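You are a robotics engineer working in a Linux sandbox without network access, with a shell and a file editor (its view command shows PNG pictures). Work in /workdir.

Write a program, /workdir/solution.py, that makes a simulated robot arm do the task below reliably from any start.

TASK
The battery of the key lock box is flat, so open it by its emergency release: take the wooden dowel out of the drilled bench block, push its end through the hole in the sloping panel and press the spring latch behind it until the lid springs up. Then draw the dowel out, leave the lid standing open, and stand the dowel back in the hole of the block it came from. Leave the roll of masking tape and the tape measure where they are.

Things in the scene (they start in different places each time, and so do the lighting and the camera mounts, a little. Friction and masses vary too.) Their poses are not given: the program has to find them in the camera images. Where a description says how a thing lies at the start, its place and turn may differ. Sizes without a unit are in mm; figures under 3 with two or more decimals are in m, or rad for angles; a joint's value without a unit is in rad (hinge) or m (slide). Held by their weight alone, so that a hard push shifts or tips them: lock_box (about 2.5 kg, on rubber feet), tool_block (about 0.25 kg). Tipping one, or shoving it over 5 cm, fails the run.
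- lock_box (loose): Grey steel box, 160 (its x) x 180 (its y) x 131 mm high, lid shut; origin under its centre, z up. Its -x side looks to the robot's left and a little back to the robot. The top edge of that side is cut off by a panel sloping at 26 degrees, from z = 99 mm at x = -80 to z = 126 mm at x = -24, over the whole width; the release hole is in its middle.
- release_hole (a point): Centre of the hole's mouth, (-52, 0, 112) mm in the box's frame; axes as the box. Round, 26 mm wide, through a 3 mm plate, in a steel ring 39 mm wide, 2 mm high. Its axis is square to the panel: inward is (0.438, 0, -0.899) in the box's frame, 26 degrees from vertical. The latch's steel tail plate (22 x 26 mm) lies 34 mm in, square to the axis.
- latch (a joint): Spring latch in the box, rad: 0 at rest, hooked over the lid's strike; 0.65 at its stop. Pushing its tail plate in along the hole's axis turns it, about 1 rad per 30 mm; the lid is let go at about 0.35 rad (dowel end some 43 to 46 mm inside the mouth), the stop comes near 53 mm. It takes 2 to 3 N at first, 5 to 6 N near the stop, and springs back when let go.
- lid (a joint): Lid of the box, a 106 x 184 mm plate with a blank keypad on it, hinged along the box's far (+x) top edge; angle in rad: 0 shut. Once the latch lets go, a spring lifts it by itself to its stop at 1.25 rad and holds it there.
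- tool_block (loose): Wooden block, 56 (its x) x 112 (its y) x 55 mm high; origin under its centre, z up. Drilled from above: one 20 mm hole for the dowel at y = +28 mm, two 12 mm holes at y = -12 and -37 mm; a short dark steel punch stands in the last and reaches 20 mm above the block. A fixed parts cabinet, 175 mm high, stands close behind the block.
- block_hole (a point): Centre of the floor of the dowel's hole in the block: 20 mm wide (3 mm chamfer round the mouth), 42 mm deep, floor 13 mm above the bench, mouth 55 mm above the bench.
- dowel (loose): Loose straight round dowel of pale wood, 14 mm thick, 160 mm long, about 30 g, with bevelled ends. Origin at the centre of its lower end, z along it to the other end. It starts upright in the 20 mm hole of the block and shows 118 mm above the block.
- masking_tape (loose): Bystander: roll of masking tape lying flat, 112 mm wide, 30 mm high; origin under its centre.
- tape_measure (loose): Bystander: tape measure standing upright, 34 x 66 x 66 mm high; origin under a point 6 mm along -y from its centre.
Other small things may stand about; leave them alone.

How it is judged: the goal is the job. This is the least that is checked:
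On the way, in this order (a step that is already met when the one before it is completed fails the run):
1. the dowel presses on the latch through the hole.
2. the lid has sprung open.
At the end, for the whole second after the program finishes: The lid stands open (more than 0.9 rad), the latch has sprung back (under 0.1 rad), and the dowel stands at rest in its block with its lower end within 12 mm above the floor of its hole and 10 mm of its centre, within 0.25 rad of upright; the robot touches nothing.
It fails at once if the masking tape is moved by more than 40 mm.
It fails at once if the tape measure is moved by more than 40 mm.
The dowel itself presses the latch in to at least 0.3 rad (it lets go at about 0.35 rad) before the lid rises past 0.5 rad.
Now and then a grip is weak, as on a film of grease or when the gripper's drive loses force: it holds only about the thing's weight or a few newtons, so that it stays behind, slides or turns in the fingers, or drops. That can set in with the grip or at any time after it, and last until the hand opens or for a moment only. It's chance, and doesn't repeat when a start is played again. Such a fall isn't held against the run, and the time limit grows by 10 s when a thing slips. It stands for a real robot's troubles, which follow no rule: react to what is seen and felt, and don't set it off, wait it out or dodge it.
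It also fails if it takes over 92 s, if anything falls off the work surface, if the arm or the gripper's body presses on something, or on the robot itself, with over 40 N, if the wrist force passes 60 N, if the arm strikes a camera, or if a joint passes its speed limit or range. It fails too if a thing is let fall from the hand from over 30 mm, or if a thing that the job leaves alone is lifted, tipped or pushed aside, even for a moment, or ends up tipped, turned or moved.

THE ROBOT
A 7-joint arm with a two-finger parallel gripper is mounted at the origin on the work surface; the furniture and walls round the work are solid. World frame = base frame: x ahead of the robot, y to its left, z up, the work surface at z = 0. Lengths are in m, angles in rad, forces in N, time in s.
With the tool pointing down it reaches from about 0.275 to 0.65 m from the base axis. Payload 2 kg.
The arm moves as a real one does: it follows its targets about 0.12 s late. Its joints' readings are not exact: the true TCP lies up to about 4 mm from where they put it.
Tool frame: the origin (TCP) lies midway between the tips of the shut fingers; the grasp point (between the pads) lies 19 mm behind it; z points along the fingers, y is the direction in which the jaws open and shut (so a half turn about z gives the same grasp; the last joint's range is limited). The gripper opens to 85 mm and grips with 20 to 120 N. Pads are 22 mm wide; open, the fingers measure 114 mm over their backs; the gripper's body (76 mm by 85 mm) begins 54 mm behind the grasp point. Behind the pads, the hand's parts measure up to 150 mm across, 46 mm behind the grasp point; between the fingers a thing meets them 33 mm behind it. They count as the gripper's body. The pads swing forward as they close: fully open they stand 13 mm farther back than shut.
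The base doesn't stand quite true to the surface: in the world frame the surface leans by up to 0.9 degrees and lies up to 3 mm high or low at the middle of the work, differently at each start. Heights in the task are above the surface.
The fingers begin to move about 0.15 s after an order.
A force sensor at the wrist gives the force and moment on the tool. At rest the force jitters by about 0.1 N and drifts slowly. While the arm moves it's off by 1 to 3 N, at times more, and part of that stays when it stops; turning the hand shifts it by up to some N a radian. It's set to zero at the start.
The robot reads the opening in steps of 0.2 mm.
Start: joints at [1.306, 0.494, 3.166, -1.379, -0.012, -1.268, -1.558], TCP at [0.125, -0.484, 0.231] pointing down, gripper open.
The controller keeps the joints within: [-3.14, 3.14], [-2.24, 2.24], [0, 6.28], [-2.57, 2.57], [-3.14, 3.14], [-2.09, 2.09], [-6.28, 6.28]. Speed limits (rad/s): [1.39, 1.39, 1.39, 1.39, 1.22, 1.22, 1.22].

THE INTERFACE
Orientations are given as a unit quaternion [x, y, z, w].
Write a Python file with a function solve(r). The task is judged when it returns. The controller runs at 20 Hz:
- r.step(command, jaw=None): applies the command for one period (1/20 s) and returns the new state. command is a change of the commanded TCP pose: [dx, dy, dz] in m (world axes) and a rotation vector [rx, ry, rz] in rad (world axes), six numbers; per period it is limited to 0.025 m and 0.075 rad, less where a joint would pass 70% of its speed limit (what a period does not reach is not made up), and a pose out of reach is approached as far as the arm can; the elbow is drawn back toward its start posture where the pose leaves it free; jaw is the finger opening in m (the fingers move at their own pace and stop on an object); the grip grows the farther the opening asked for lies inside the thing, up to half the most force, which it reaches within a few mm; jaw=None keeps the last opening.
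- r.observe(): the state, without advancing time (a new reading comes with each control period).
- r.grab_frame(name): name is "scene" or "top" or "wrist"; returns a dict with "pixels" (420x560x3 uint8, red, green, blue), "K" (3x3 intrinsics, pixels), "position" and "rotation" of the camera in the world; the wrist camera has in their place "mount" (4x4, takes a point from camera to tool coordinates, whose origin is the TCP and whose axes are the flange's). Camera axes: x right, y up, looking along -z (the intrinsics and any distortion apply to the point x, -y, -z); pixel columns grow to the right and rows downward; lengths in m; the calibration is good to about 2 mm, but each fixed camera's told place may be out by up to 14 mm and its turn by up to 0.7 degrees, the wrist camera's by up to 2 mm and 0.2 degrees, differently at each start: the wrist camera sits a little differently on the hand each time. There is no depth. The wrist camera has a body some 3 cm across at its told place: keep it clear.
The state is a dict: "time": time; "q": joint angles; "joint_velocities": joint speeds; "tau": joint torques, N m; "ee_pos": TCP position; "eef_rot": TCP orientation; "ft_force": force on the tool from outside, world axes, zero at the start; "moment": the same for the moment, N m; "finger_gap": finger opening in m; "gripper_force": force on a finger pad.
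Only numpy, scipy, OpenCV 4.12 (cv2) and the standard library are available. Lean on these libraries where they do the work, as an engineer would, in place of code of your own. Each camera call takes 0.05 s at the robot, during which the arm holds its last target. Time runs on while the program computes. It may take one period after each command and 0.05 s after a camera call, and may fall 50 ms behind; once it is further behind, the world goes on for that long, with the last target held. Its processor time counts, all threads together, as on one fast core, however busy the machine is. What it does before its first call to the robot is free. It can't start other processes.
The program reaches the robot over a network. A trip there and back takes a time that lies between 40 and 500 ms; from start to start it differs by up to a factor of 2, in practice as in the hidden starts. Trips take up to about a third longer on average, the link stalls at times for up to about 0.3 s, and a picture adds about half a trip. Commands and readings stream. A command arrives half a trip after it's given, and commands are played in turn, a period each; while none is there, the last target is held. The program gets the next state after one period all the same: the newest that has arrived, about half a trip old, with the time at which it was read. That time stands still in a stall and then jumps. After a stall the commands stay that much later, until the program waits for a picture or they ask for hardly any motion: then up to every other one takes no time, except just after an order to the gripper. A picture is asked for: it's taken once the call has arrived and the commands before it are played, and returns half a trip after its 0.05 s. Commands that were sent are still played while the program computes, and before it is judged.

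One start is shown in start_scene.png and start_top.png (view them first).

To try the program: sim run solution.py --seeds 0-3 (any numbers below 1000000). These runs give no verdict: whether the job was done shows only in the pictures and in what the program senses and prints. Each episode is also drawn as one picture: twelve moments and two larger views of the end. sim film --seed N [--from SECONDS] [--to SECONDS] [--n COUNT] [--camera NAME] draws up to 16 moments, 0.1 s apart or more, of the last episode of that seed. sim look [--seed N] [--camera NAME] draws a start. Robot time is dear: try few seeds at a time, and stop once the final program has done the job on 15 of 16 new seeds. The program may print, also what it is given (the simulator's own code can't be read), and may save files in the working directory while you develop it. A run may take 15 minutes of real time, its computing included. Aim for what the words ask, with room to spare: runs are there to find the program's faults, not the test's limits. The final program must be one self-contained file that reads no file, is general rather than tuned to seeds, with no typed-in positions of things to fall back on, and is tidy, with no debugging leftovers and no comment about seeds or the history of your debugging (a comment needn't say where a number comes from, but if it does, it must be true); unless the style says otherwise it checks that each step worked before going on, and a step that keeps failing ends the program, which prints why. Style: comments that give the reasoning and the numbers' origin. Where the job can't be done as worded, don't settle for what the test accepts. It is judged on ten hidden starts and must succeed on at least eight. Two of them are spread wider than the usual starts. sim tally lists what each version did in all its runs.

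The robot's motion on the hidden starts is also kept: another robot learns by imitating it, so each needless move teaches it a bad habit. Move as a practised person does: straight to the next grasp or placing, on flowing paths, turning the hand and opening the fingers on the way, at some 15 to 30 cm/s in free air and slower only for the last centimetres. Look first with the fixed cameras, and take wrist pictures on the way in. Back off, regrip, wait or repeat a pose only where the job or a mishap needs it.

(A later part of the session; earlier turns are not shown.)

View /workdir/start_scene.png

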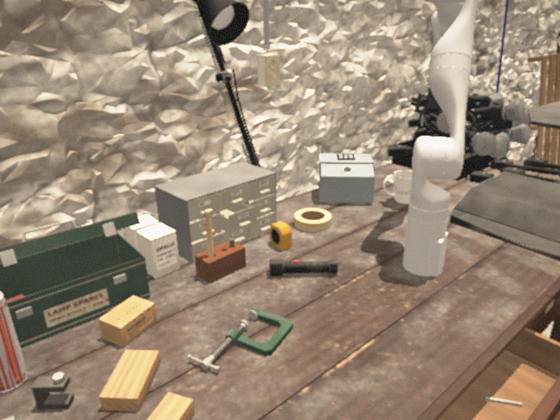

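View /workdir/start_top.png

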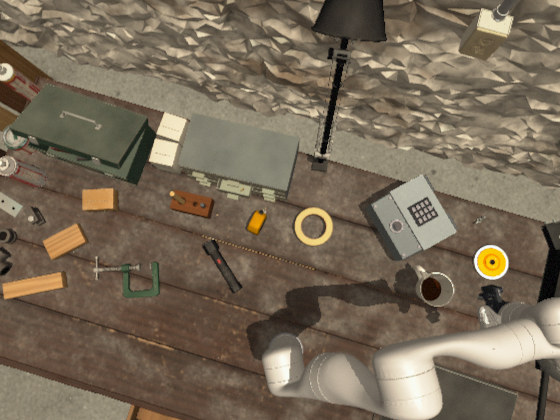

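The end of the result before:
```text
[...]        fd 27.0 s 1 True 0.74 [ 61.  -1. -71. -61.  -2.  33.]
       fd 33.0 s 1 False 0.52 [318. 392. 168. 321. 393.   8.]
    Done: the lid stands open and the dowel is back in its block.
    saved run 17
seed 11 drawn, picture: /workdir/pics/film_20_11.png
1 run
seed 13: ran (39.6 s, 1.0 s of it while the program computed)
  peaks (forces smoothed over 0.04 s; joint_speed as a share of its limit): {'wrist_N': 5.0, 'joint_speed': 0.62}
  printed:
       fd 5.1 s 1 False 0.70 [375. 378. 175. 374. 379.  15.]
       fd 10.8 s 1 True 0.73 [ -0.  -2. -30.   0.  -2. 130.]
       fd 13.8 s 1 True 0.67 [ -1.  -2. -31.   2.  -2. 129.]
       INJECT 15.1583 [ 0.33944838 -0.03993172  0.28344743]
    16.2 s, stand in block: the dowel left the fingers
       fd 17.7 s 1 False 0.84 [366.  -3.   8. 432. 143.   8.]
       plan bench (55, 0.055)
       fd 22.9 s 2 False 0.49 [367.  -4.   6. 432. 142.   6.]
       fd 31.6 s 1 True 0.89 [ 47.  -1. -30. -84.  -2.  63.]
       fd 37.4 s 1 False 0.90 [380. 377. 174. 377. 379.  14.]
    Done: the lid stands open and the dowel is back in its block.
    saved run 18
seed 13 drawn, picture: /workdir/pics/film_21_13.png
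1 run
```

```bash
cd /workdir; python3 t6.py 17 14 18 15;python3 plog.py 17 115 232 4 | cut -c1-170
```

View /workdir/d/a.png

```text
run 17 0.72 [ -1.1  -0.2 160.   -0.1  -0.   -0. ] [0. 0. 0.]
  0.89 [ -0.1  -1.6 -25.3   0.8  -2.1 134.6]
  0.88 [ -0.1  -1.6 -25.4   0.5  -2.6 134.6]
run 14 0.72 [ -1.   -0.1 160.   -0.1  -0.   -0. ] [-0.2 -0.   0. ]
  0.88 [ -0.6  -1.7 -32.    0.2  -2.1 128. ]
  0.88 [ -0.7  -1.7 -32.    0.1  -2.7 128. ]
run 18 0.70 [  0.7  -1.  160.   -0.1   0.3   0. ] [ 0. -0. -0.]
  0.73 [ -0.3  -2.1 -32.   -0.3  -1.7 128. ]
  0.67 [ -0.8  -2.1 -31.9   1.8  -2.2 128. ]
run 15 0.49 [ -2.9   0.5 159.9  -0.2  -0.1  -0. ] [-0.  -0.4  0. ]
116 6.78 [321.7 396.1 135.2] err [-0.02  0.02  0.06] F [ 0.37 -0.75 -0.23] M [-0.1  -0.06 -0.  ] 0.0122 14.0 1.6
120 6.99 [321.8 396.1 135.3] err [-0.07 -0.06  2.41] F [ 0.37 -0.07 -0.14] M [-0.04 -0.06 -0.  ] None 12.9 33.0
124 7.18 [321.8 396.1 135.3] err [-0.74 -0.23 23.8 ] F [ 0.17 -0.17  0.01] M [-0.04 -0.06 -0.  ] None 12.9 33.0
128 7.38 [321.7 395.8 138.3] err [-0.43 -2.79 58.18] F [ 0.18 -0.26  1.63] M [-0.05 -0.07 -0.01] None 12.9 33.0
132 7.58 [322.1 395.8 159.1] err [  9.42 -29.27  71.04] F [-0.12 -0.77  1.57] M [-0.05 -0.06 -0.  ] None 12.9 33.0
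136 7.78 [323.  392.4 195.8] err [ 25.49 -73.    52.14] F [ 1.29 -0.38 -0.54] M [ 0.02 -0.03  0.  ] None 12.9 33.0
140 7.98 [325.9 364.9 229.2] err [ 34.97 -96.9   27.48] F [ 1.21 -1.99 -1.13] M [ 0.04 -0.04 -0.  ] None 12.9 33.0
144 8.18 [330.7 316.  247.9] err [  38.3  -100.49   12.43] F [0.45 0.03 0.11] M [ 0.03 -0.06 -0.  ] None 12.9 33.0
148 8.38 [334.9 263.2 259.1] err [  40.55 -100.24    2.69] F [-0.19  0.51 -0.69] M [ 0.08 -0.06 -0.01] None 12.9 33.0
152 8.57 [337.8 214.2 266.3] err [  44.42 -103.37   -5.09] F [0.09 1.11 0.44] M [ 0.12 -0.06 -0.01] None 12.9 33.0
156 8.78 [340.  158.4 272.4] err [ 45.72 -99.63 -12.82] F [ 0.58  0.11 -0.42] M [ 0.17 -0.06 -0.01] None 12.9 33.0
160 8.98 [341.  102.3 276.6] err [ 46.7  -95.44 -19.96] F [ 0.04 -0.28  0.88] M [ 0.22 -0.05 -0.02] None 13.5 12.9
164 9.19 [340.9  46.1 279. ] err [ 47.23 -90.81 -26.97] F [ 0.39  1.22 -0.56] M [ 0.27 -0.05 -0.02] None 12.9 30.5
168 9.39 [339.8  -7.9 279.5] err [ 48.02 -87.45 -35.22] F [ 0.74 -0.93  1.46] M [ 0.31 -0.06 -0.03] None 12.9 30.5
172 9.58 [338.2 -59.5 278.1] err [ 47.31 -82.59 -47.64] F [-0.33  0.09  0.28] M [ 0.35 -0.06 -0.02] None 12.9 30.5
176 9.78 [ 336.3 -113.2  273.5] err [ 33.9  -57.01 -50.7 ] F [-0.52 -0.14  0.28] M [ 0.39 -0.06 -0.03] None 12.9 30.5
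180 9.97 [ 335.3 -161.8  263. ] err [ 13.36 -21.29 -27.52] F [ 0.67  0.28 -0.04] M [ 0.38 -0.09 -0.03] None 12.9 30.5
184 10.73 [ 336.  -195.4  246.9] err [ 0.08 -0.29 -0.24] F [ 0.44 -0.34  0.12] M [ 0.45 -0.06 -0.03] None 12.9 30.5
188 10.93 [ 336.  -195.4  246.9] err [ 2.71 -3.2  -6.34] F [ 0.49 -0.31  0.14] M [ 0.46 -0.06 -0.03] None 12.9 30.5
192 11.13 [ 336.  -196.   246.5] err [  4.1   -4.68 -17.5 ] F [ 0.44 -0.58 -0.09] M [ 0.47 -0.05 -0.04] None 12.9 30.5
196 11.33 [ 336.  -201.7  242.3] err [  1.75  -1.92 -23.44] F [ 0.51 -0.47 -0.33] M [ 0.45 -0.06 -0.03] None 12.9 30.5
200 11.53 [ 337.3 -208.4  232.8] err [ -0.02  -0.06 -23.98] F [ 0.12 -0.52  0.36] M [ 0.46 -0.06 -0.03] None 12.9 30.5
204 11.73 [ 339.4 -213.3  222.1] err [ -0.18   0.01 -21.35] F [ 0.8  -0.03  0.36] M [ 0.46 -0.05 -0.03] None 12.9 30.5
208 11.93 [ 341.4 -217.9  211.8] err [ -0.15  -0.03 -14.93] F [-0.06 -0.83  0.15] M [ 0.46 -0.05 -0.02] None 12.9 30.5
212 12.12 [ 343.  -221.6  203.2] err [-0.21 -0.12 -9.86] F [ 0.76 -0.15 -0.33] M [ 0.45 -0.05 -0.03] None 12.9 30.5
216 12.33 [ 344.1 -223.8  198.3] err [-0.12 -0.06 -8.74] F [ 0.18 -0.34 -2.22] M [ 0.53 -0.07 -0.03] None 12.9 30.7
220 12.53 [ 345.1 -225.3  194.6] err [ 0.13 -0.09 -7.79] F [-0.58 -0.64 -3.36] M [ 0.65 -0.14 -0.03] None 12.9 30.8
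224 12.72 [ 346.  -227.   191.1] err [ 0.24  0.02 -4.24] F [-0.19 -0.65 -3.54] M [ 0.57 -0.16 -0.03] None 12.9 30.9
228 13.46 [ 346.6 -228.1  187.5] err [ 0.41 -0.35 -0.32] F [ 0.18 -1.69 -4.26] M [ 0.87 -0.1  -0.03] 0.018 12.9 31.0
```

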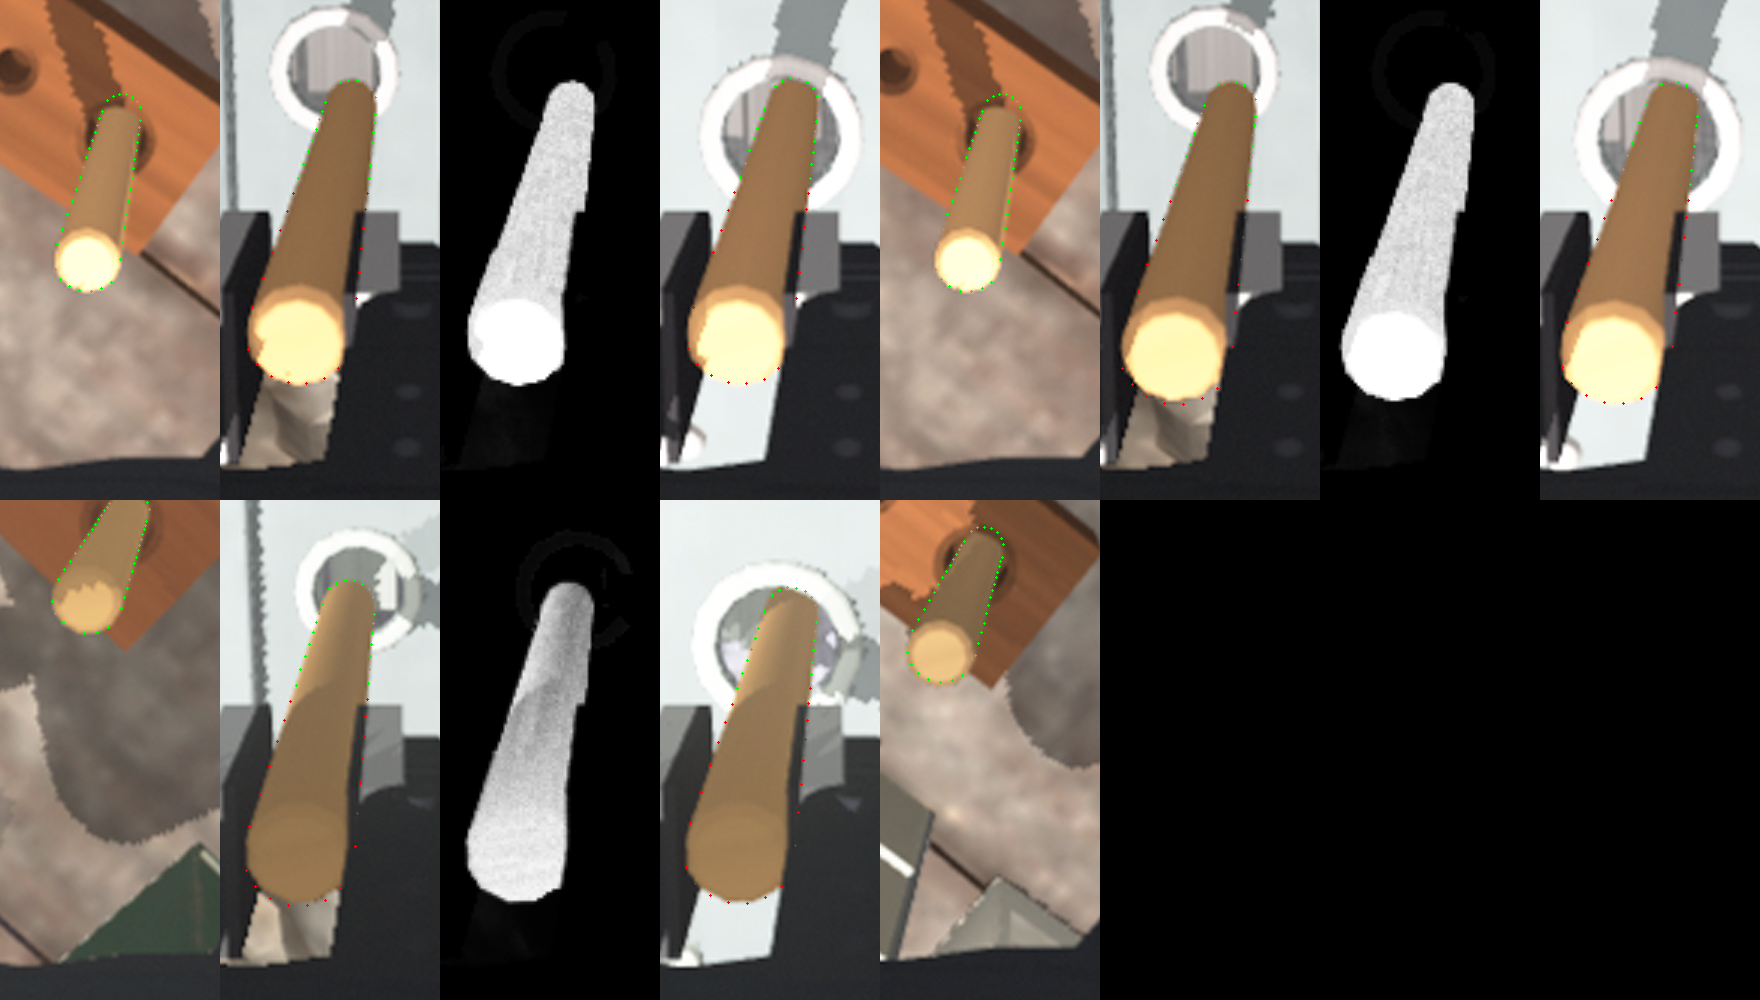

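```bash
cd /workdir; python3 inj.py "False" 5; python3 - <<'E'
t=open('dev.py').read()
t=t.replace("    if _S['n']>0:","""    if J.keypad is not None and not _S['pressed']:
        if _S['jaw']>0.015: _S['pressed']=True
        else: return c,0.01392
    if _S['n']>0:""")
open('dev.py','w').write(t)
E
sim run dev.py --seeds 15; python3 crop.py 19; python3 plog.py 19 185 400 6 | cut -c1-170
```

View /workdir/d/a.png

```text
seed 15: ran (25.43 s, 0.62 s of it while the program computed)
  peaks (forces smoothed over 0.04 s; joint_speed as a share of its limit): {'wrist_N': 4.41, 'joint_speed': 0.54}
  printed:
       fd 5.1 s 1 False 0.66 [373. 362. 175. 375. 363.  15.]
       fd 10.6 s 1 True 0.44 [ -0.   1. -31.   0.   1. 129.]
       fd 10.6 s 1 True 0.44 [ -0.   1. -31.   0.   1. 129.]
       fd 13.7 s 1 True 0.41 [ -0.   1. -33.   2.  -1. 127.]
       fd 13.7 s 1 True 0.41 [ -0.   1. -33.   1.  -1. 127.]
    The grip is weak: the dowel's tip has moved by 2 mm in the hand.
       fd 19.6 s 1 True 0.65 [ -0.   1. -32.  -1.   1. 128.]
       fd 23.3 s 1 False 0.67 [373. 362. 175. 375. 363.  15.]
    Done: the lid stands open and the dowel is back in its block.
    saved run 19
seed 15 drawn, picture: /workdir/pics/film_22_15.png
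1 run
19 [(0, 85.4, 0.0), (81, 60.0, 0.0), (178, 12.9, 32.0), (226, 14.0, 6.5), (331, 12.9, 33.2), (391, 44.9, 0.0), (391, 44.9, 0.0)]
186 11.21 [ 346.3 -182.7  254.4] err [  1.4    3.61 -19.05] F [-0.31 -0.18 -0.01] M [ 0.47 -0.04 -0.03] 0.0139 12.9 32.0
192 11.5 [ 346.8 -184.8  246.7] err [  1.37   3.19 -30.39] F [-0.07  0.11 -0.04] M [ 0.47 -0.04 -0.04] 0.0139 14.0 0.9
198 11.79 [ 348.  -190.7  227.7] err [ -0.06   0.15 -28.74] F [0.04 0.49 0.61] M [ 0.47 -0.05 -0.04] 0.0139 14.0 0.9
204 12.1 [ 351.3 -198.   210.7] err [ -0.15  -0.1  -22.75] F [-0.22 -0.21  0.23] M [ 0.47 -0.04 -0.04] 0.0139 14.0 0.9
210 12.4 [ 354.4 -204.7  195.5] err [ -0.18  -0.15 -12.57] F [-0.26  0.16  0.11] M [ 0.47 -0.03 -0.04] 0.0139 14.0 0.9
216 12.7 [ 356.5 -207.9  188. ] err [  0.38   0.03 -10.6 ] F [-0.22 -0.65 -2.91] M [ 0.58 -0.04 -0.03] 0.0139 14.0 1.9
222 13.0 [ 357.9 -210.4  182.4] err [ 0.65  0.09 -6.27] F [-0.1  -0.66 -4.04] M [ 0.72 -0.03 -0.04] 0.0139 14.0 3.8
228 13.96 [ 358.7 -212.3  176.9] err [ 0.58 -0.48 -0.18] F [-0.32 -1.53 -4.23] M [ 0.95 -0.02 -0.04] 0.0139 14.0 6.4
234 14.26 [ 358.7 -212.2  176.9] err [ 0.75 -0.64  9.89] F [-0.25 -1.57 -4.1 ] M [ 0.95 -0.03 -0.04] 0.0139 14.0 6.4
240 14.57 [ 357.6 -210.7  180.2] err [ 0.48 -0.9   9.18] F [-0.8  -1.77 -2.93] M [ 1.11 -0.03 -0.04] 0.02 14.0 8.3
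246 14.86 [ 356.1 -207.5  188.3] err [ 0.44 -0.5   0.32] F [-0.25 -0.86 -2.63] M [ 0.84 -0.04 -0.04] 0.02 14.0 5.2
252 15.17 [ 355.9 -207.8  188.9] err [-0.48 -0.04  0.3 ] F [-0.38 -0.18 -0.19] M [ 0.44 -0.05 -0.04] None 20.0 0.1
258 15.47 [ 356.  -207.8  188.9] err [-0.57 -0.04  0.39] F [-0.43  0.04 -0.01] M [ 0.44 -0.04 -0.03] 0.0122 20.0 0.0
264 15.76 [ 356.4 -207.4  189.2] err [-0.04 -0.06  0.04] F [-0.29 -0.13  0.27] M [ 0.44 -0.05 -0.03] 0.0122 20.0 0.0
270 16.06 [ 356.4 -207.4  189.2] err [ 0.02 -0.09  2.47] F [-0.51 -0.02  0.04] M [ 0.42 -0.04 -0.04] None 12.9 34.3
276 16.37 [ 356.3 -207.3  189.2] err [ 0.44 -0.08 37.52] F [-0.32 -0.24  0.44] M [ 0.46 -0.05 -0.04] None 13.8 2.1
282 16.67 [ 353.2 -201.7  202. ] err [-9.13 15.42 73.14] F [-0.64  0.07  0.6 ] M [ 0.48 -0.05 -0.03] None 12.9 33.3
288 16.97 [ 345.4 -181.8  240.6] err [-41.53  68.32  73.96] F [-1.34  1.21 -0.29] M [ 0.41 -0.08 -0.03] None 12.9 33.3
294 17.27 [ 342.8 -123.7  270.3] err [-57.5   97.46  54.92] F [-1.73 -0.64 -0.41] M [ 0.41 -0.05 -0.03] None 12.9 33.3
300 17.56 [345.9 -45.9 279.6] err [-60.9  105.99  39.4 ] F [-0.97  0.24  1.48] M [ 0.36 -0.04 -0.03] None 12.9 33.3
306 17.86 [350.7  34.9 281.1] err [-61.81 109.75  25.17] F [-1.24 -0.94  1.05] M [ 0.28 -0.04 -0.03] None 12.9 33.2
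312 18.17 [356.5 117.8 277.8] err [-61.1  109.96   9.73] F [-0.74  0.52  0.84] M [ 0.2  -0.04 -0.02] None 12.9 33.2
318 18.45 [362.1 193.8 270.7] err [-62.63 113.61  -9.95] F [-0.98  1.13  0.77] M [ 0.12 -0.03 -0.02] None 12.9 33.2
324 18.75 [368.4 273.4 257.5] err [-44.41  80.87 -36.38] F [-0.62  0.26 -0.49] M [ 0.05 -0.02 -0.  ] None 12.9 33.2
330 19.06 [374.1 345.6 229.2] err [ -9.01  15.63 -16.01] F [ 0.55 -0.07  0.98] M [ 0.05  0.02 -0.01] None 12.9 33.2
336 20.0 [375.5 363.2 212.7] err [-0.38  0.5  -8.1 ] F [-0.3  -0.25  0.18] M [-0.05 -0.03 -0.  ] None 12.9 33.2
342 20.31 [375.6 363.4 211.2] err [ -0.64   0.96 -24.11] F [-0.03 -0.29 -0.17] M [-0.05 -0.03 -0.01] None 12.9 33.2
348 20.61 [375.5 364.2 195.7] err [ -0.14   0.16 -25.26] F [-0.15  0.22 -0.44] M [-0.05 -0.04 -0.01] None 12.9 33.2
354 20.91 [375.4 364.4 180.5] err [ -0.02  -0.03 -29.75] F [-0.15  0.31  0.09] M [-0.05 -0.05 -0.01] None 12.9 33.2
360 21.2 [375.5 364.4 161.2] err [ -0.02  -0.01 -15.17] F [-0.34  0.6  -0.12] M [-0.05 -0.06 -0.  ] None 12.9 33.2
366 21.52 [375.3 364.2 146.9] err [-0.26  0.09 -0.9 ] F [-0.22 -0.27  0.43] M [-0.04 -0.05 -0.01] 0.045 12.9 33.2
372 21.81 [375.4 364.3 145.8] err [-0.08  0.02 10.12] F [-0.33 -0.1  -0.32] M [-0.05 -0.05 -0.01] None 24.9 0.0
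378 22.1 [375.4 364.3 146.6] err [-0.07  0.03 51.88] F [-0.36  0.11  0.15] M [-0.05 -0.05 -0.  ] None 44.9 0.0
384 22.4 [375.3 364.1 170.9] err [-0.17  0.08 58.79] F [-0.18  0.58 -0.38] M [-0.05 -0.05 -0.01] None 44.9 0.0
390 22.71 [375.5 364.4 215.4] err [ 0.2  -0.06 15.55] F [-0.43  0.01  0.05] M [-0.05 -0.05  0.  ] None 44.9 0.0
```

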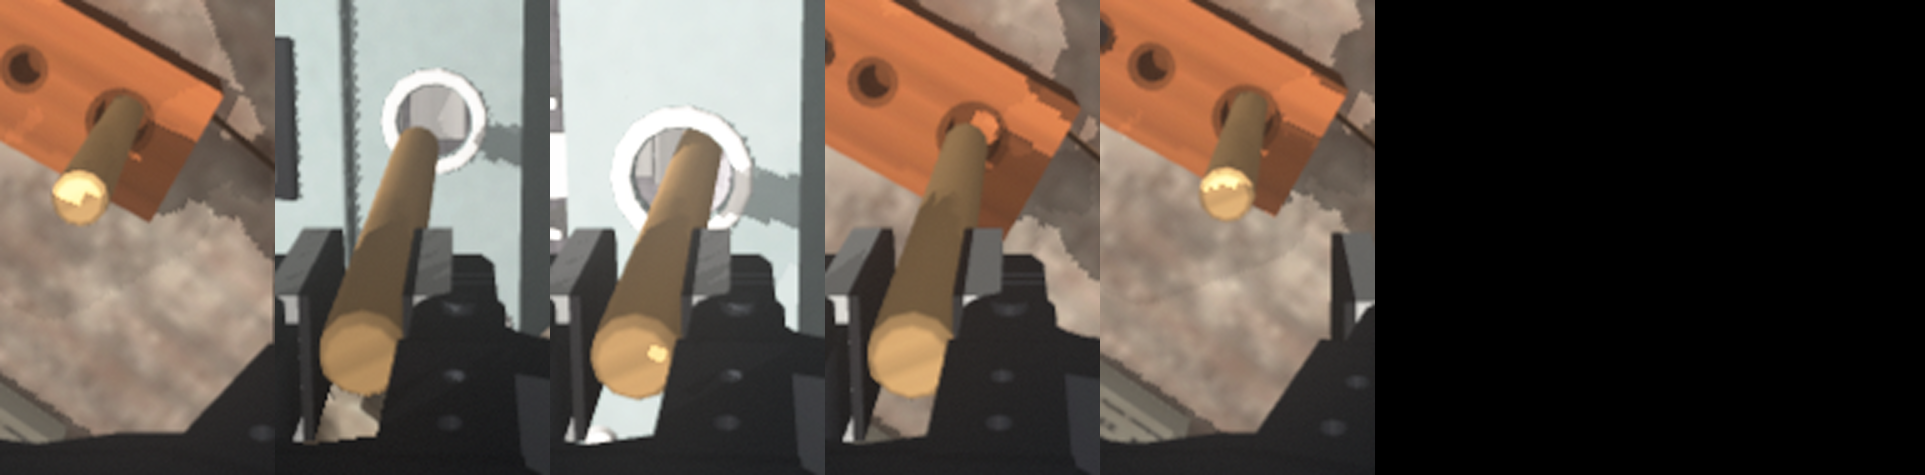

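```bash
cd /workdir; cat > t10.py <<'E'
from solution import *
import pickle
np.set_printoptions(precision=2,suppress=True,linewidth=200)
for run in (1,2,3,4,5,6,7,8,9,10,12,13,15,19):
    F=pickle.load(open('d/run%d.pkl'%run,'rb'))['frames'];V=[View(f['f'],f['after']) for f in F]
    box,block=survey(V[0]);v=V[2 if run==1 else 1];b=refine(v,'',BLOCK_EDGES,block)
    def st(v,P):
        c=np.array(chroma(v.sample(v.image,v.project(P)[None])[0]));return np.percentile(c,[10,90],axis=1).T.ravel()
    hv=[w for w in V if w.hand and w.hand[3]<.015]
    d=st(hv[0],hv[0].from_tool(outline(hv[0],np.array([[0,-.001,-.02],[0,-.001,.12]]))[:1,0]*0+np.array([[0,y,z] for z in np.arange(.02,.11,.01) for y in (-.005,-.001,.003)]))) if hv else None
    print(run,'dowel',d,'block',st(v,place(b,np.array([[x,y,.055] for x in(-.02,.02) for y in np.arange(-.05,.02,.005)]))),'bench',st(v,place(b,np.array([[x,y,0] for x in(-.06,-.09,-.12) for y in np.arange(-.05,.1,.005)]))))
E
python3 t10.py
```

```text
1 dowel [0.23 0.25 0.36 0.38] block [0.47 0.49 0.41 0.45] bench [0.1  0.15 0.11 0.13]
2 dowel [0.21 0.23 0.26 0.31] block [0.45 0.49 0.35 0.42] bench [0.1  0.15 0.1  0.13]
3 dowel [0.22 0.23 0.35 0.37] block [0.37 0.46 0.3  0.41] bench [0.1  0.14 0.11 0.14]
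4 dowel [0.23 0.24 0.35 0.37] block [0.43 0.45 0.42 0.51] bench [0.03 0.17 0.09 0.17]
5 dowel [0.22 0.24 0.36 0.42] block [0.42 0.48 0.38 0.47] bench [0.1  0.17 0.14 0.17]
6 dowel None block [0.41 0.5  0.3  0.46] bench [0.1  0.15 0.09 0.13]
7 dowel None block [0.47 0.51 0.34 0.42] bench [0.1  0.16 0.1  0.13]
8 dowel [0.11 0.31 0.19 0.43] block [0.51 0.55 0.39 0.46] bench [0.09 0.23 0.1  0.2 ]
9 dowel [0.26 0.27 0.42 0.44] block [0.5  0.52 0.42 0.46] bench [0.06 0.19 0.08 0.19]
10 dowel [0.27 0.28 0.36 0.37] block [0.44 0.47 0.39 0.45] bench [-0.16  0.19  0.09  0.21]
12 dowel [0.19 0.23 0.27 0.34] block [0.37 0.45 0.31 0.45] bench [0.03 0.17 0.11 0.16]
13 dowel [0.19 0.22 0.29 0.34] block [0.38 0.44 0.29 0.35] bench [0.08 0.13 0.09 0.11]
15 dowel [0.22 0.23 0.31 0.34] block [0.39 0.44 0.37 0.43] bench [0.04 0.16 0.05 0.12]
19 dowel [0.14 0.17 0.19 0.25] block [0.48 0.51 0.4  0.46] bench [0.1  0.15 0.1  0.13]
```

```bash
cd /workdir; python3 - <<'E'
from ed import *
between('        # Likeness to the dowel','        self.wood =','''        # Likeness to the dowel's pale wood. In wrist pictures its chroma is about (0.23, 0.2 to
        # 0.45), the bench's (0.13, 0.12) and the block's (0.45, 0.4). Where the dowel is
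        # overexposed it fades through yellow to cream.
        red, yellow = chroma(self.image)
        glare = np.clip((self.image[..., 1] - 190) / 55, 0, 1) * (self.image[..., 0] > 238)
        red = (red - np.clip(red, 0.21 * (1 - glare), 0.25)) / 0.08
        yellow = (yellow - np.clip(yellow, 0.29 - 0.12 * glare, 0.47)) / (0.08 - 0.02 * glare)
''')
save()
E
python3 t6.py 2 3 4 10 12 13 15 17 19 9; python3 t9.py | grep -v 0.006; sed -i 's/0,3),box/0,3,.15),box/' t8.py; python3 t8.py; sed -n '/^# ==== The job/,$p' solution.py; awk 'length>110' solution.py
```

```text
run 2 0.94 [ -0.7  -0.  160.    0.   -0.1  -0. ] [-0. -0.  0.]
  0.95 [  0.1  -1.3 -38.   -0.1  -0.7 122. ]
  0.90 [  0.2  -1.3 -38.    0.8  -1.  122. ]
  0.94 [  0.1  -1.2 -38.   -0.6  -0.8 122. ]
run 3 0.81 [ -2.4  -1.2 159.9  -0.   -0.3  -0. ] [-0.2 -0.   0. ]
  1.00 [ -0.4  -1.1 -38.   -0.   -0.8 122. ]
  0.99 [ -0.7  -1.2 -37.9   0.6  -1.3 122. ]
  0.83 [ -0.8  -1.2 -37.9  -0.2  -0.8 122.1]
run 4 0.89 [  0.3  -0.7 160.   -0.    0.1  -0. ] [ 0. -0. -0.]
  1.00 [ -0.4  -1.6 -38.   -0.2  -1.3 122. ]
  0.96 [ -0.6  -1.8 -38.    1.1  -1.6 122. ]
  0.91 [ -0.9  -2.  -37.9  -0.1  -1.6 122.1]
run 10 0.88 [ -1.1  -0.2 160.   -0.1  -0.   -0. ] [-0.1 -0.   0. ]
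  0.81 [ -0.4  -2.9 -31.9  -1.5  -1.4 128.1]
  0.82 [ -0.8  -2.9 -31.9  -1.6  -1.5 128.1]
  0.81 [ -1.   -4.3 -31.8  -1.8  -1.5 128.2]
  0.83 [ -0.2  -3.2 -31.9  -1.2  -1.6 128.1]
run 12 0.84 [ -1.6   0.1 160.    0.1  -0.2  -0. ] [-0. -0.  0.]
  0.95 [ -0.3  -1.7 -32.   -0.5  -1.1 128. ]
  0.86 [ -0.6  -1.8 -31.9   0.   -1.7 128.1]
run 13 0.89 [  0.7  -0.9 160.   -0.1   0.3   0. ] [ 0. -0. -0.]
  0.98 [ -0.3  -2.1 -32.   -0.4  -1.6 128. ]
  0.96 [ -0.7  -2.1 -31.9   1.9  -2.1 128. ]
run 15 0.82 [ -2.9   0.6 159.9  -0.2  -0.1  -0. ] [-0.1 -0.1  0. ]
run 17 0.87 [ -1.   -0.1 160.   -0.1  -0.   -0. ] [-0.  0.  0.]
  0.96 [ -0.1  -1.5 -25.4   0.8  -2.1 134.6]
  0.96 [ -0.1  -1.6 -25.4   0.5  -2.7 134.6]
run 19 0.91 [ -2.2  -1.4 159.9  -0.1   0.1  -0. ] [-0.1 -0.   0. ]
  0.68 [ -0.3   0.7 -32.    0.2   0.5 128. ]
  0.64 [ -0.3   0.9 -32.    1.7  -1.1 128. ]
  0.88 [ -0.3   0.9 -32.   -0.8   1.  128. ]
run 9 0.93 [  0.6  -0.6 160.   -0.1   0.4   0. ] [ 0. -0. -0.]
  0.93 [ -0.3   0.3 -32.   -0.1   0.4 128. ]
  0.94 [ -0.5   0.2 -32.    1.2  -0.1 128. ]
  0.92 [ -0.4   0.2 -36.9   0.9   0.1 123.1]
8 bench [365.  -17.7  37.9 376.5 138.7   6.3] expected [ 38.2  -0.1 -57.  -76.    0.3  55.1]
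    0.007 0.66 [ 38.5  -0.4 -57.9 -74.5  -0.3  55.4] lateral -1.2809501496149276
12 bench [366.  -29.9   6.4 425.2 118.7   6.6] expected [ 46.4  -0.2 -29.2 -84.7  -0.1  62.7]
    0.007 0.85 [ 48.9  -1.1 -31.8 -80.5  -2.4  62.2] lateral -2.0220110615439535
13 bench [352.3  -2.1   6.7 424.7 140.6   6.8] expected [ 42.9   3.5 -27.9 -88.5   3.4  63.4]
    0.007 0.98 [ 44.8  -1.6 -29.6 -85.8  -3.7  62.9] lateral -1.085024796889827
16 bench [354.4  -2.    6.7 430.5 138.7   6.8] expected [ 44.8  -0.  -29.3 -86.4   0.2  62.4]
    0.007 0.98 [ 47.1  -1.8 -31.3 -83.3  -2.5  61.4] lateral -0.9566816131807407
[ 361.5 -261.5  109.6]
0.18993592262268066 0.73715223115066 [ 317.9 -151.1  163.5  369.7 -286.9   96.5] 39.355865437512286 0.029629045578758947
  bench 0.3447529701959519 [ 374.6 -278.6   65.1  344.5 -133.8    3.9]
0.19113636016845703 0.5710320472717285 [ 314.8 -122.   113.4  362.8 -274.6  109. ] 62.688469724146906 0.012844688524705024
  bench 0.529130118233817 [ 318.2 -143.8    4.   362.5 -276.5   81.6]
0.44425368309020996 0.6810818376212284 [ 321.3 -141.3  135.7  368.5 -291.1  104.8] 53.13386301722114 0.03065766542927489
  bench 0.5699891589936756 [ 362.3 -272.3  112.5  315.1 -121.4  137.1]
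# ==== The job ============================================================================

SEEN = 0.25  # contrast from which an outline counts as the dowel; a clear one has about 0.6

TOO_RISKY = 16  # a grasp at this cost overlaps the clutter by more than the map's own margins


def is_straight(held):
    """Within 20 degrees of the fingers, the dowel is fit to press the latch."""
    return axis_of(held)[2] > np.cos(np.radians(20))


class Job:
    def __init__(self, robot):
        self.arm = Arm(robot)
        self.first_view = None
        self.box = self.block = None
        self.rough = None  # box and block as the top camera saw them
        self.seat = "block"  # where the dowel is: "block", "box", "bench", "hand" or None
        self.sighting = None  # (view, ends) of a dowel in the box or on the bench
        self.held = None  # ends of the dowel in the tool frame
        self.slipped = False
        self.lid_open = False
        self.untouched = True  # the dowel still stands as at the start
        self.keypad = None  # how well the shut lid's keypad showed to the wrist camera

    def run(self):
        failures = Counter()
        while True:
            step = self.next_step()
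            if step is None:
                print("Done: the lid stands open and the dowel is back in its block.")
                return
            try:
                step()
            except Mishap as mishap:
                name = step.__name__.replace("_", " ")
                print(f"{self.arm.state['time']:.1f} s, {name}: {mishap}")
                if isinstance(mishap, Lost):
                    self.note_loss()
                failures[name] += 1
                if failures[name] == TRIES:
                    print(f"Giving up: '{name}' failed {TRIES} times.")
                    return

    def note_loss(self):
        """A dowel that left the fingers over the block has most likely stayed in it."""
        over_block = np.linalg.norm((self.arm.state["ee_pos"] - place(self.block, BLOCK_MOUTH))[:2]) < 0.1
        self.seat = "block" if self.seat == "hand" and over_block and not self.lid_open else None
        self.held, self.arm.gripping = None, False

    def next_step(self):
        if self.first_view is None:
            return self.find_things
        if self.seat == "hand":
            return self.open_lid if is_straight(self.held) and not self.lid_open else self.stand_in_block
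        if self.seat == "block":
            return None if self.lid_open else self.take_from_block
        return self.look_for_dowel if self.seat is None else self.pick_up

    # ---- Geometry ----

    def working_turn(self):
        """Tool down, jaws opening in the plane in which the hole slopes.

        The hand then only has to lean on its way to the box, and the latch's sideways push
        is borne by the pads' faces, not by their friction.
        """
        return upright(self.box[3] + np.pi / 2)

    def aim(self, mouth, inward, near, held=None):
        """Function from (depth, speed) to a leg with the tip that far in along a hole's axis."""
        held = self.held if held is None else held
        rot = swing(near.apply(axis_of(held)), inward) * near
        return lambda depth, speed: (mouth + depth * inward - rot.apply(held[1]), rot, speed)

    def between(self, point, at_block, at_box):
        """Blend two values by how far along from block to box a point lies."""
        span = (self.box - self.block)[:2]
        share = np.clip((point[:2] - self.block[:2]) @ span / (span @ span), 0, 1)
        return at_block + share * (at_box - at_block)

    def bench_at(self, point):
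        return self.between(point, self.block[2], self.box[2])

    def top_error_at(self, point):
        box, block = self.rough
        return self.between(point, self.block - block, self.box - box)[:3] * [1, 1, 0]

    def way_out(self, pos, rot, held):
        """Legs that draw the dowel clear of where it is, before it is carried anywhere."""
        ends = pos + rot.apply(held)
        tip, axis = ends[1], axis_of(ends)
        mouth = release_hole(self.box)[0]
        inside = (tip - mouth) @ axis
        if np.linalg.norm(tip - inside * axis - mouth) < 0.02 and inside > -0.015:
            return [(pos - (inside + HOVER) * axis, rot, NEAR_SPEED)]
        mouth = place(self.block, BLOCK_MOUTH)
        if np.linalg.norm((tip - mouth)[:2]) < 0.012 and tip[2] < mouth[2] - 0.015:
            # Centred and upright by the mouth, then up to the punch's height and a little more.
            leg = self.aim(mouth, -UP, rot, held)
            return [leg(0.015, NEAR_SPEED), leg(-HOVER, 0.2)]
        low = min(tip[2], pos[2])
        if low < 0.05:  # off the bench gently, then above the clutter before the hand turns
            return [(pos + 0.02 * UP, rot, 0.08), (pos + (0.16 - low) * UP, rot, NEAR_SPEED)]
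        return [(pos + 0.02 * UP, rot, NEAR_SPEED)]

    def route(self, way_out, goal, rot, arrive):
        """The way out, then an arc to the goal; the shorter the way, the lower the arc."""
        start, turn = way_out[-1][:2] if way_out else (self.arm.pos, self.arm.rot)
        before = way_out[-2][0] if len(way_out) > 1 else self.arm.pos
        leave = unit(start - before) if way_out and np.linalg.norm(start - before) > 1e-3 else UP
        lift = min(0.07, 0.4 * np.linalg.norm(goal - start) + 0.03 * (rot * turn.inv()).magnitude())
        return way_out + curve(start, lift * leave, goal, lift * arrive, turn, rot)

    def risk(self, legs, clutter, q=None):
        """A cost for legs that come near clutter or joint limits, and the joints at their end."""
        centres = np.concatenate([pos + rot.apply(HAND[:, :3]) for pos, rot, _ in legs])
        distances = clutter.distance(centres, self.box, self.block, self.top_error_at(legs[-1][0]))
        gaps = distances.reshape(len(legs), -1).min(axis=0) - HAND[:, 3]
        joints = self.arm.joint_path(legs, q)
        margin = np.min(JOINT_RANGE - np.abs(joints - JOINT_MIDDLE))
        missed = np.linalg.norm(kinematics(joints[-1])[0] - legs[-1][0])
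        travel = np.sum(np.max(np.abs(np.diff(joints, axis=0)), axis=1))
        # In rad of joint travel: each 5 mm short of 12 mm of room is as bad as 1 rad more.
        cost = travel + 200 * np.linalg.norm(np.maximum(0.012 - gaps, 0))
        return cost + 60 * max(0.2 - margin, 0) + 300 * max(missed - 0.003, 0), joints[-1]

    # ---- Hand ----

    def grip(self, ends):
        """Close on the dowel, whose ends are known in the world."""
        arm = self.arm
        for _ in range(3):
            arm.wait(30, GRIP_JAW, lambda state: state["finger_gap"] < 2 * DOWEL_R + 0.001)
            if arm.state["gripper_force"] > FIRM or arm.wait(5, until=lambda state: state["gripper_force"] > FIRM):
                held = arm.rot.inv().apply(ends - arm.pos)
                held[:, 1] = 0  # the pads centre it
                self.seat, self.held, self.slipped, arm.gripping = "hand", held, False, True
                return
            missed = arm.empty()
            arm.wait(30, 0.024, lambda state: state["finger_gap"] > 0.02)
            if missed:
                break
        self.seat = None
        raise Lost("the fingers got no firm grip")

    def let_go(self, jaw):
        self.arm.gripping = False
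        self.arm.wait(7, jaw)  # 0.15 s until the fingers move and 0.2 s to get clear
        self.held = None

    def check_grip(self, view):
        """Measure the dowel in the hand; returns how far its tip is from where it was."""
        contrast, ends = dowel_in_hand(view, self.held)
        if self.arm.empty():
            raise Lost("the dowel left the fingers")
        if contrast < SEEN:
            raise Mishap("the dowel in the hand does not show clearly")
        moved, self.held = np.linalg.norm(ends[1] - self.held[1]), ends
        if moved > 0.008 or self.arm.state["gripper_force"] < FIRM:
            print(f"The grip is weak: the dowel's tip has moved by {1000 * moved:.0f} mm in the hand.")
            self.slipped = True
            self.arm.wait(1, TIGHT_JAW)
        return moved

    # ---- Steps ----

    def find_things(self):
        view = self.arm.look("top")
        self.box, self.block = self.rough = survey(view)
        self.first_view = view

    def take_from_block(self):
        arm, turn = self.arm, self.working_turn()
        height = DOWEL_LEN - GRIP_LENGTH + LOOK_BACK
        arm.follow(self.route([], place(self.block, BLOCK_FLOOR + height * UP), turn, 0.4 * UP), jaw=0.06)
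        view = arm.look()
        self.block = refine(view, "block", BLOCK_EDGES, self.block)
        if self.untouched:  # most of the top camera's error is the same at the box
            self.box = self.rough[0] + np.r_[(self.block - self.rough[1])[:3], 0]
        contrast, ends = dowel_in_block(view, self.block, self.untouched)
        if contrast < SEEN:
            raise Lost("the dowel is not in the block")
        axis = axis_of(ends)
        rot, grasp = swing(-UP, axis) * turn, ends[0] + GRIP_LENGTH * axis
        self.untouched = False
        try:
            arm.follow([(grasp - 0.06 * axis, rot, NEAR_SPEED), (grasp - 0.012 * axis, rot, NEAR_SPEED),
                        (grasp, rot, 0.08)], jaw=0.036)
        except Bump as bump:
            raise Lost(bump) from bump
        self.grip(ends)

    def open_lid(self):
        arm, turn = self.arm, self.working_turn()
        mouth, inward = release_hole(self.box)
        hover = self.aim(mouth, inward, turn)(-HOVER, 0)
        arm.follow(self.route(self.way_out(arm.pos, arm.rot, self.held), *hover[:2], -inward))
        view = arm.look()
        self.check_grip(view)
        if self.keypad is not None and self.sees_lid_up(view):
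            self.lid_open = True  # an earlier press did it, before a mishap cut it short
            return
        self.box = refine(view, "lock box", BOX_EDGES, self.box)
        self.keypad = edge_score(view, KEYPAD_EDGES, self.box)
        if not is_straight(self.held):
            raise Mishap("the dowel has turned in the hand")
        mouth, inward = release_hole(self.box)
        leg = self.aim(mouth, inward, turn)
        legs = [leg(-0.012, 0.08), leg(LATCH_DEPTH - 0.003, HOLE_SPEED), leg(PRESS_DEPTH, TOUCH_SPEED)]
        for _ in range(6):  # enough for a dowel that slides 20 mm, up to the palm
            try:
                arm.follow(legs)
            except Bump as bump:
                print(f"Pressing stopped early: {bump}.")
            view = arm.look()
            self.lid_open = self.sees_lid_up(view)
            self.check_grip(view)
            reached = (view.from_tool(self.held[1]) - mouth) @ inward
            if self.lid_open or reached < 0.015:  # done, or held up outside the hole
                break
            # A shut lid means less than 46 mm, so 6 mm more cannot reach the stop.
            legs = [(arm.pos + np.clip(PRESS_DEPTH - reached, 0.003, 0.006) * inward, arm.rot, TOUCH_SPEED)]
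        if self.slipped and reached > 0.015:
            self.renew_grip(view.from_tool(self.held), reached)
        if not self.lid_open:
            raise Mishap("the lid stayed shut")

    def sees_lid_up(self, view):
        """The keypad is gone from its place: once let go, the lid springs all the way up."""
        return edge_score(view, KEYPAD_EDGES, self.box) < 0.4 * self.keypad

    def renew_grip(self, ends, reached):
        """Grip afresh while the dowel rests on the latch, so that it does not fall on the way back."""
        arm, axis = self.arm, axis_of(ends)
        back = max(reached - LATCH_DEPTH - 0.001, 0) * axis
        arm.follow([(arm.pos - back, arm.rot, HOLE_SPEED)])
        self.let_go(0.020)  # 3 mm each side: the fingers still keep it from toppling
        arm.follow([(ends[0] - back + GRIP_LENGTH * axis, arm.rot, HOLE_SPEED)])
        self.grip(ends - back)

    def way_to_block(self, held, way_out, near):
        hover = self.aim(place(self.block, BLOCK_MOUTH), -UP, near, held)(-HOVER, 0)
        return self.route(way_out, *hover[:2], UP)

    def best_way_to_block(self, held, way_out, clutter, q=None):
        """(cost, legs) for a dowel held askew: the hand must lean, toward a side that is free."""
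        lean, options = swing(upright(0).apply(axis_of(held)), -UP) * upright(0), []
        for heading in np.radians(np.arange(0, 360, 45)):
            legs = self.way_to_block(held, way_out, Rot.from_rotvec(heading * UP) * lean)
            pos, rot, _ = legs[-1]
            down = pos - (HOVER + BLOCK_DEPTH) * UP
            trial = legs[len(way_out) - 1::4] + [(down, rot, 0), (down - LOOK_BACK * rot.apply(UP), rot, 0)]
            options.append((self.risk(trial, clutter, q)[0], legs))
        return min(options, key=lambda option: option[0])

    def stand_in_block(self):
        arm = self.arm
        way_out = self.way_out(arm.pos, arm.rot, self.held)
        if is_straight(self.held):
            legs = self.way_to_block(self.held, way_out, self.working_turn())
        else:
            legs = self.best_way_to_block(self.held, way_out, Clutter(self.first_view, *self.rough))[1]
        arm.follow(legs)
        view = arm.look()
        if self.check_grip(view) > 0.04:
            raise Mishap("the dowel has turned in the hand")
        self.block = refine(view, "block", BLOCK_EDGES, self.block)
        self.lower_into_block()
        self.let_go(OPEN_JAW)
        self.seat = None
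        arm.follow([(arm.pos - LOOK_BACK * arm.rot.apply(UP), arm.rot, NEAR_SPEED)])
        view = arm.look()
        self.block = refine(view, "block", BLOCK_EDGES, self.block)
        if dowel_in_block(view, self.block)[0] < SEEN:
            raise Lost("the dowel does not stand in the block")
        self.seat = "block"
        self.check_lid()

    def lower_into_block(self):
        """Down to 3 mm above the hole's floor, which is more than the measurement's error."""
        arm, mouth = self.arm, place(self.block, BLOCK_MOUTH)
        # The camera tells the distance of a tip held askew to only some 4 mm. That one goes in
        # slowly, and if it meets the rim it is tried farther from the hand, then nearer.
        straight = is_straight(self.held)
        speed, limit, shifts = (0.045, BUMP_FORCE, [0]) if straight else (0.013, 6.0, [0, 0.005, -0.005])
        near = arm.rot
        for shift in shifts:
            leg = self.aim(mouth + shift * near.apply(UP) * [1, 1, 0], -UP, near)
            try:
                arm.follow([leg(-0.010, 0.08), leg(0.008, speed), leg(BLOCK_DEPTH - 0.012, 1.8 * speed),
                            leg(BLOCK_DEPTH - 0.003, speed)], limit=limit)
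                return
            except Bump:
                if (mouth - arm.pos - arm.rot.apply(self.held[1]))[2] > 0.022:
                    return  # this deep, it has met the floor or the wall: it will stand if let go
        raise Mishap("the dowel does not go into the block's hole")

    def check_lid(self):
        """Have the top camera confirm the lid's state, unless the arm hides the box from it."""
        if self.keypad is None:
            return
        view, box = self.arm.look("top"), self.rough[0]
        panel, keypad = (edge_score(view, edges, box) / edge_score(self.first_view, edges, box)
                         for edges in (PANEL_EDGES, KEYPAD_EDGES))
        if panel > 0.6:
            self.lid_open = keypad < 0.4

    def spot_dowel(self, view):
        """Look for the dowel in a wrist picture and note where it is."""
        bench = self.bench_at(view.eye)
        found = {"block": dowel_in_block(view, self.block), "box": dowel_in_box([view], self.box)}
        streaks = bars(view, view.wood, bench + DOWEL_R, 3, 0.15)
        if streaks:
            contrast, ends = dowel_on_bench([view], streaks, bench)
            # From one side, a dowel in a hole also looks like one that leans on something.
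            found["bench"] = (0.8 * contrast, ends)
        seat = max(found, key=lambda name: found[name][0])
        if found[seat][0] > SEEN:
            self.seat, self.sighting = seat, (view, found[seat][1])
        return self.seat is not None

    def look_for_dowel(self):
        arm = self.arm

        def look_from(point):
            # From 0.28 m the hand clears everything and sees some 0.5 m of bench.
            point = unit(point[:2]) * np.clip(np.hypot(*point[:2]), 0.3, 0.52)
            back = [(arm.pos - 0.05 * arm.rot.apply(UP), arm.rot, NEAR_SPEED)] if arm.pos[2] < 0.23 else []
            turn = upright(lean_and_heading(arm.rot)[3])
            arm.follow(self.route(back, np.r_[point, 0.28], turn, UP), jaw=0.085)
            return self.spot_dowel(arm.look())

        if look_from(arm.pos):
            return
        # Then at new wood in the top picture, and from over each hole, which also takes the
        # arm out of the top camera's way.
        for hole in (place(self.block, BLOCK_MOUTH), place(self.box, BOX_MOUTH)):
            top = arm.look("top")
            new = np.clip(top.wood - cv2.dilate(self.first_view.wood, np.ones((3, 3), np.uint8)), 0, 1)
            points = [ends.mean(axis=0) for ends in bars(top, new, DOWEL_R, 1, 0.35) if ends[:, 0].max() > 0.1]
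            if any(look_from(point) for point in points + [hole]):
                return
        raise Lost("the dowel is nowhere to be seen")

    def grasp_on(self, ends, angle, from_top):
        """Hand pose for a stray dowel, and the dowel's ends in that hand.

        The fingers point along the dowel turned downward by `angle`, so that a lean the other
        way stands it up. The wrist camera is on the upper side, where it sees the tip.
        """
        axis = axis_of(ends)
        y = unit(np.cross(axis, -UP))
        approach = Rot.from_rotvec(y * np.radians(angle)).apply(axis)
        rot = Rot.from_matrix(np.c_[np.cross(y, approach), y, approach])
        # Near the bench the pads' lowest corners stay 2.5 mm above it.
        point = ends[0] + from_top * axis
        corner = PAD_HALF_WIDTH * abs(rot.apply([1, 0, 0])[2])
        room = (point[2] - self.bench_at(point) - 0.0025 - corner) / -approach[2]
        pos = point + min(GRASP_POINT, room) * approach
        return pos, rot, rot.inv().apply(ends - pos)

    @staticmethod
    def way_in_to(pos, rot):
        """Where to look from, then legs that bring the fingers down round the dowel."""
        return pos - LOOK_BACK * rot.apply(UP) + 0.02 * UP, [
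            (pos + 0.04 * UP, rot, NEAR_SPEED), (pos + 0.012 * UP, rot, 0.08), (pos, rot, TOUCH_SPEED)]

    def plan_pick(self, ends):
        """Choose the ends' order, the angle and the place of the grasp that are least risky."""
        clutter, options = Clutter(self.first_view, *self.rough), []
        in_box = self.seat == "box"
        for order, angle, from_top in product([ends] if in_box else [ends, ends[::-1]],
                                              (0, 15, 30, 45, 55, 70), (0.013, 0.02, 0.03, 0.055, 0.08)):
            # The hand leans by up to 50 degrees. A grasp nearly along the dowel must take its
            # end, or that meets the palm; one across it must not, or the pads may miss it.
            lean = np.degrees(np.arccos(-axis_of(order)[2])) - angle
            if not -1 < lean < 50 or (from_top < 0.02) != (angle < 30) or (angle == 30 and from_top > 0.03):
                continue
            pos, rot, held = self.grasp_on(order, angle, from_top)
            look, way_in = self.way_in_to(pos, rot)
            cost, q = self.risk(self.route([], look, rot, UP)[3::4] + way_in, clutter)
            # The block should stay in the wrist picture, which ends 18 degrees from the tool's
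            # axis on the side away from the fingers.
            hole = held[1] + HOVER * axis_of(held) - WRIST_CAMERA
            cost += 0.5 * max(np.degrees(np.arctan2(-hole[0], hole[2])) - 12, 0) + 20 * abs(from_top - 0.035)
            options.append((cost, (order, angle, from_top), held, self.way_out(pos, rot, held), q))
        best = sorted((o for o in options if o[0] < TOO_RISKY), key=lambda option: option[0])[:4]
        if not best:
            raise Lost("the dowel lies where the hand has no room to take it")
        return min(best, key=lambda o: o[0] + self.best_way_to_block(o[2], o[3], clutter, o[4])[0])[1]

    def pick_up(self):
        arm = self.arm
        first_view, ends = self.sighting
        ends, *grasp = self.plan_pick(ends)
        pos, rot, _ = self.grasp_on(ends, *grasp)
        try:
            arm.follow(self.route([], self.way_in_to(pos, rot)[0], rot, UP), jaw=0.06)
            # Two pictures from different sides give its height; they only agree if it lies still.
            views = [first_view, arm.look()]
            if self.seat == "box":
                contrast, found = dowel_in_box(views, self.box)
            else:
                contrast, found = dowel_on_bench(views, [ends], self.bench_at(ends[0]))
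            if contrast < 0.7 * SEEN:  # some of it may be hidden from this side
                raise Lost("the dowel is no longer where it was seen")
            planned, ends = ends, found if axis_of(found) @ axis_of(ends) > 0 else found[::-1]
            if np.abs(ends - planned).max() > 0.025:
                self.sighting = (views[1], ends)
                raise Mishap("from nearer, the dowel needs another grasp")
            pos, rot, _ = self.grasp_on(ends, *grasp)
            arm.follow(self.way_in_to(pos, rot)[1], jaw=0.03)
        except Bump as bump:
            raise Lost(bump) from bump
        self.grip(ends)


def solve(r):
    Job(r).run()
        ends = streak + (eye - streak) * ((rest + np.array(pair) - streak[:, 2]) / (eye[2] - streak[:, 2]))[:, None]
            return cv2.morphologyEx(mask, operation, cv2.getStructuringElement(cv2.MORPH_ELLIPSE, (size, size)))
            if arm.state["gripper_force"] > FIRM or arm.wait(5, until=lambda state: state["gripper_force"] > FIRM):
            points = [ends.mean(axis=0) for ends in bars(top, new, DOWEL_R, 1, 0.35) if ends[:, 0].max() > 0.1]
```

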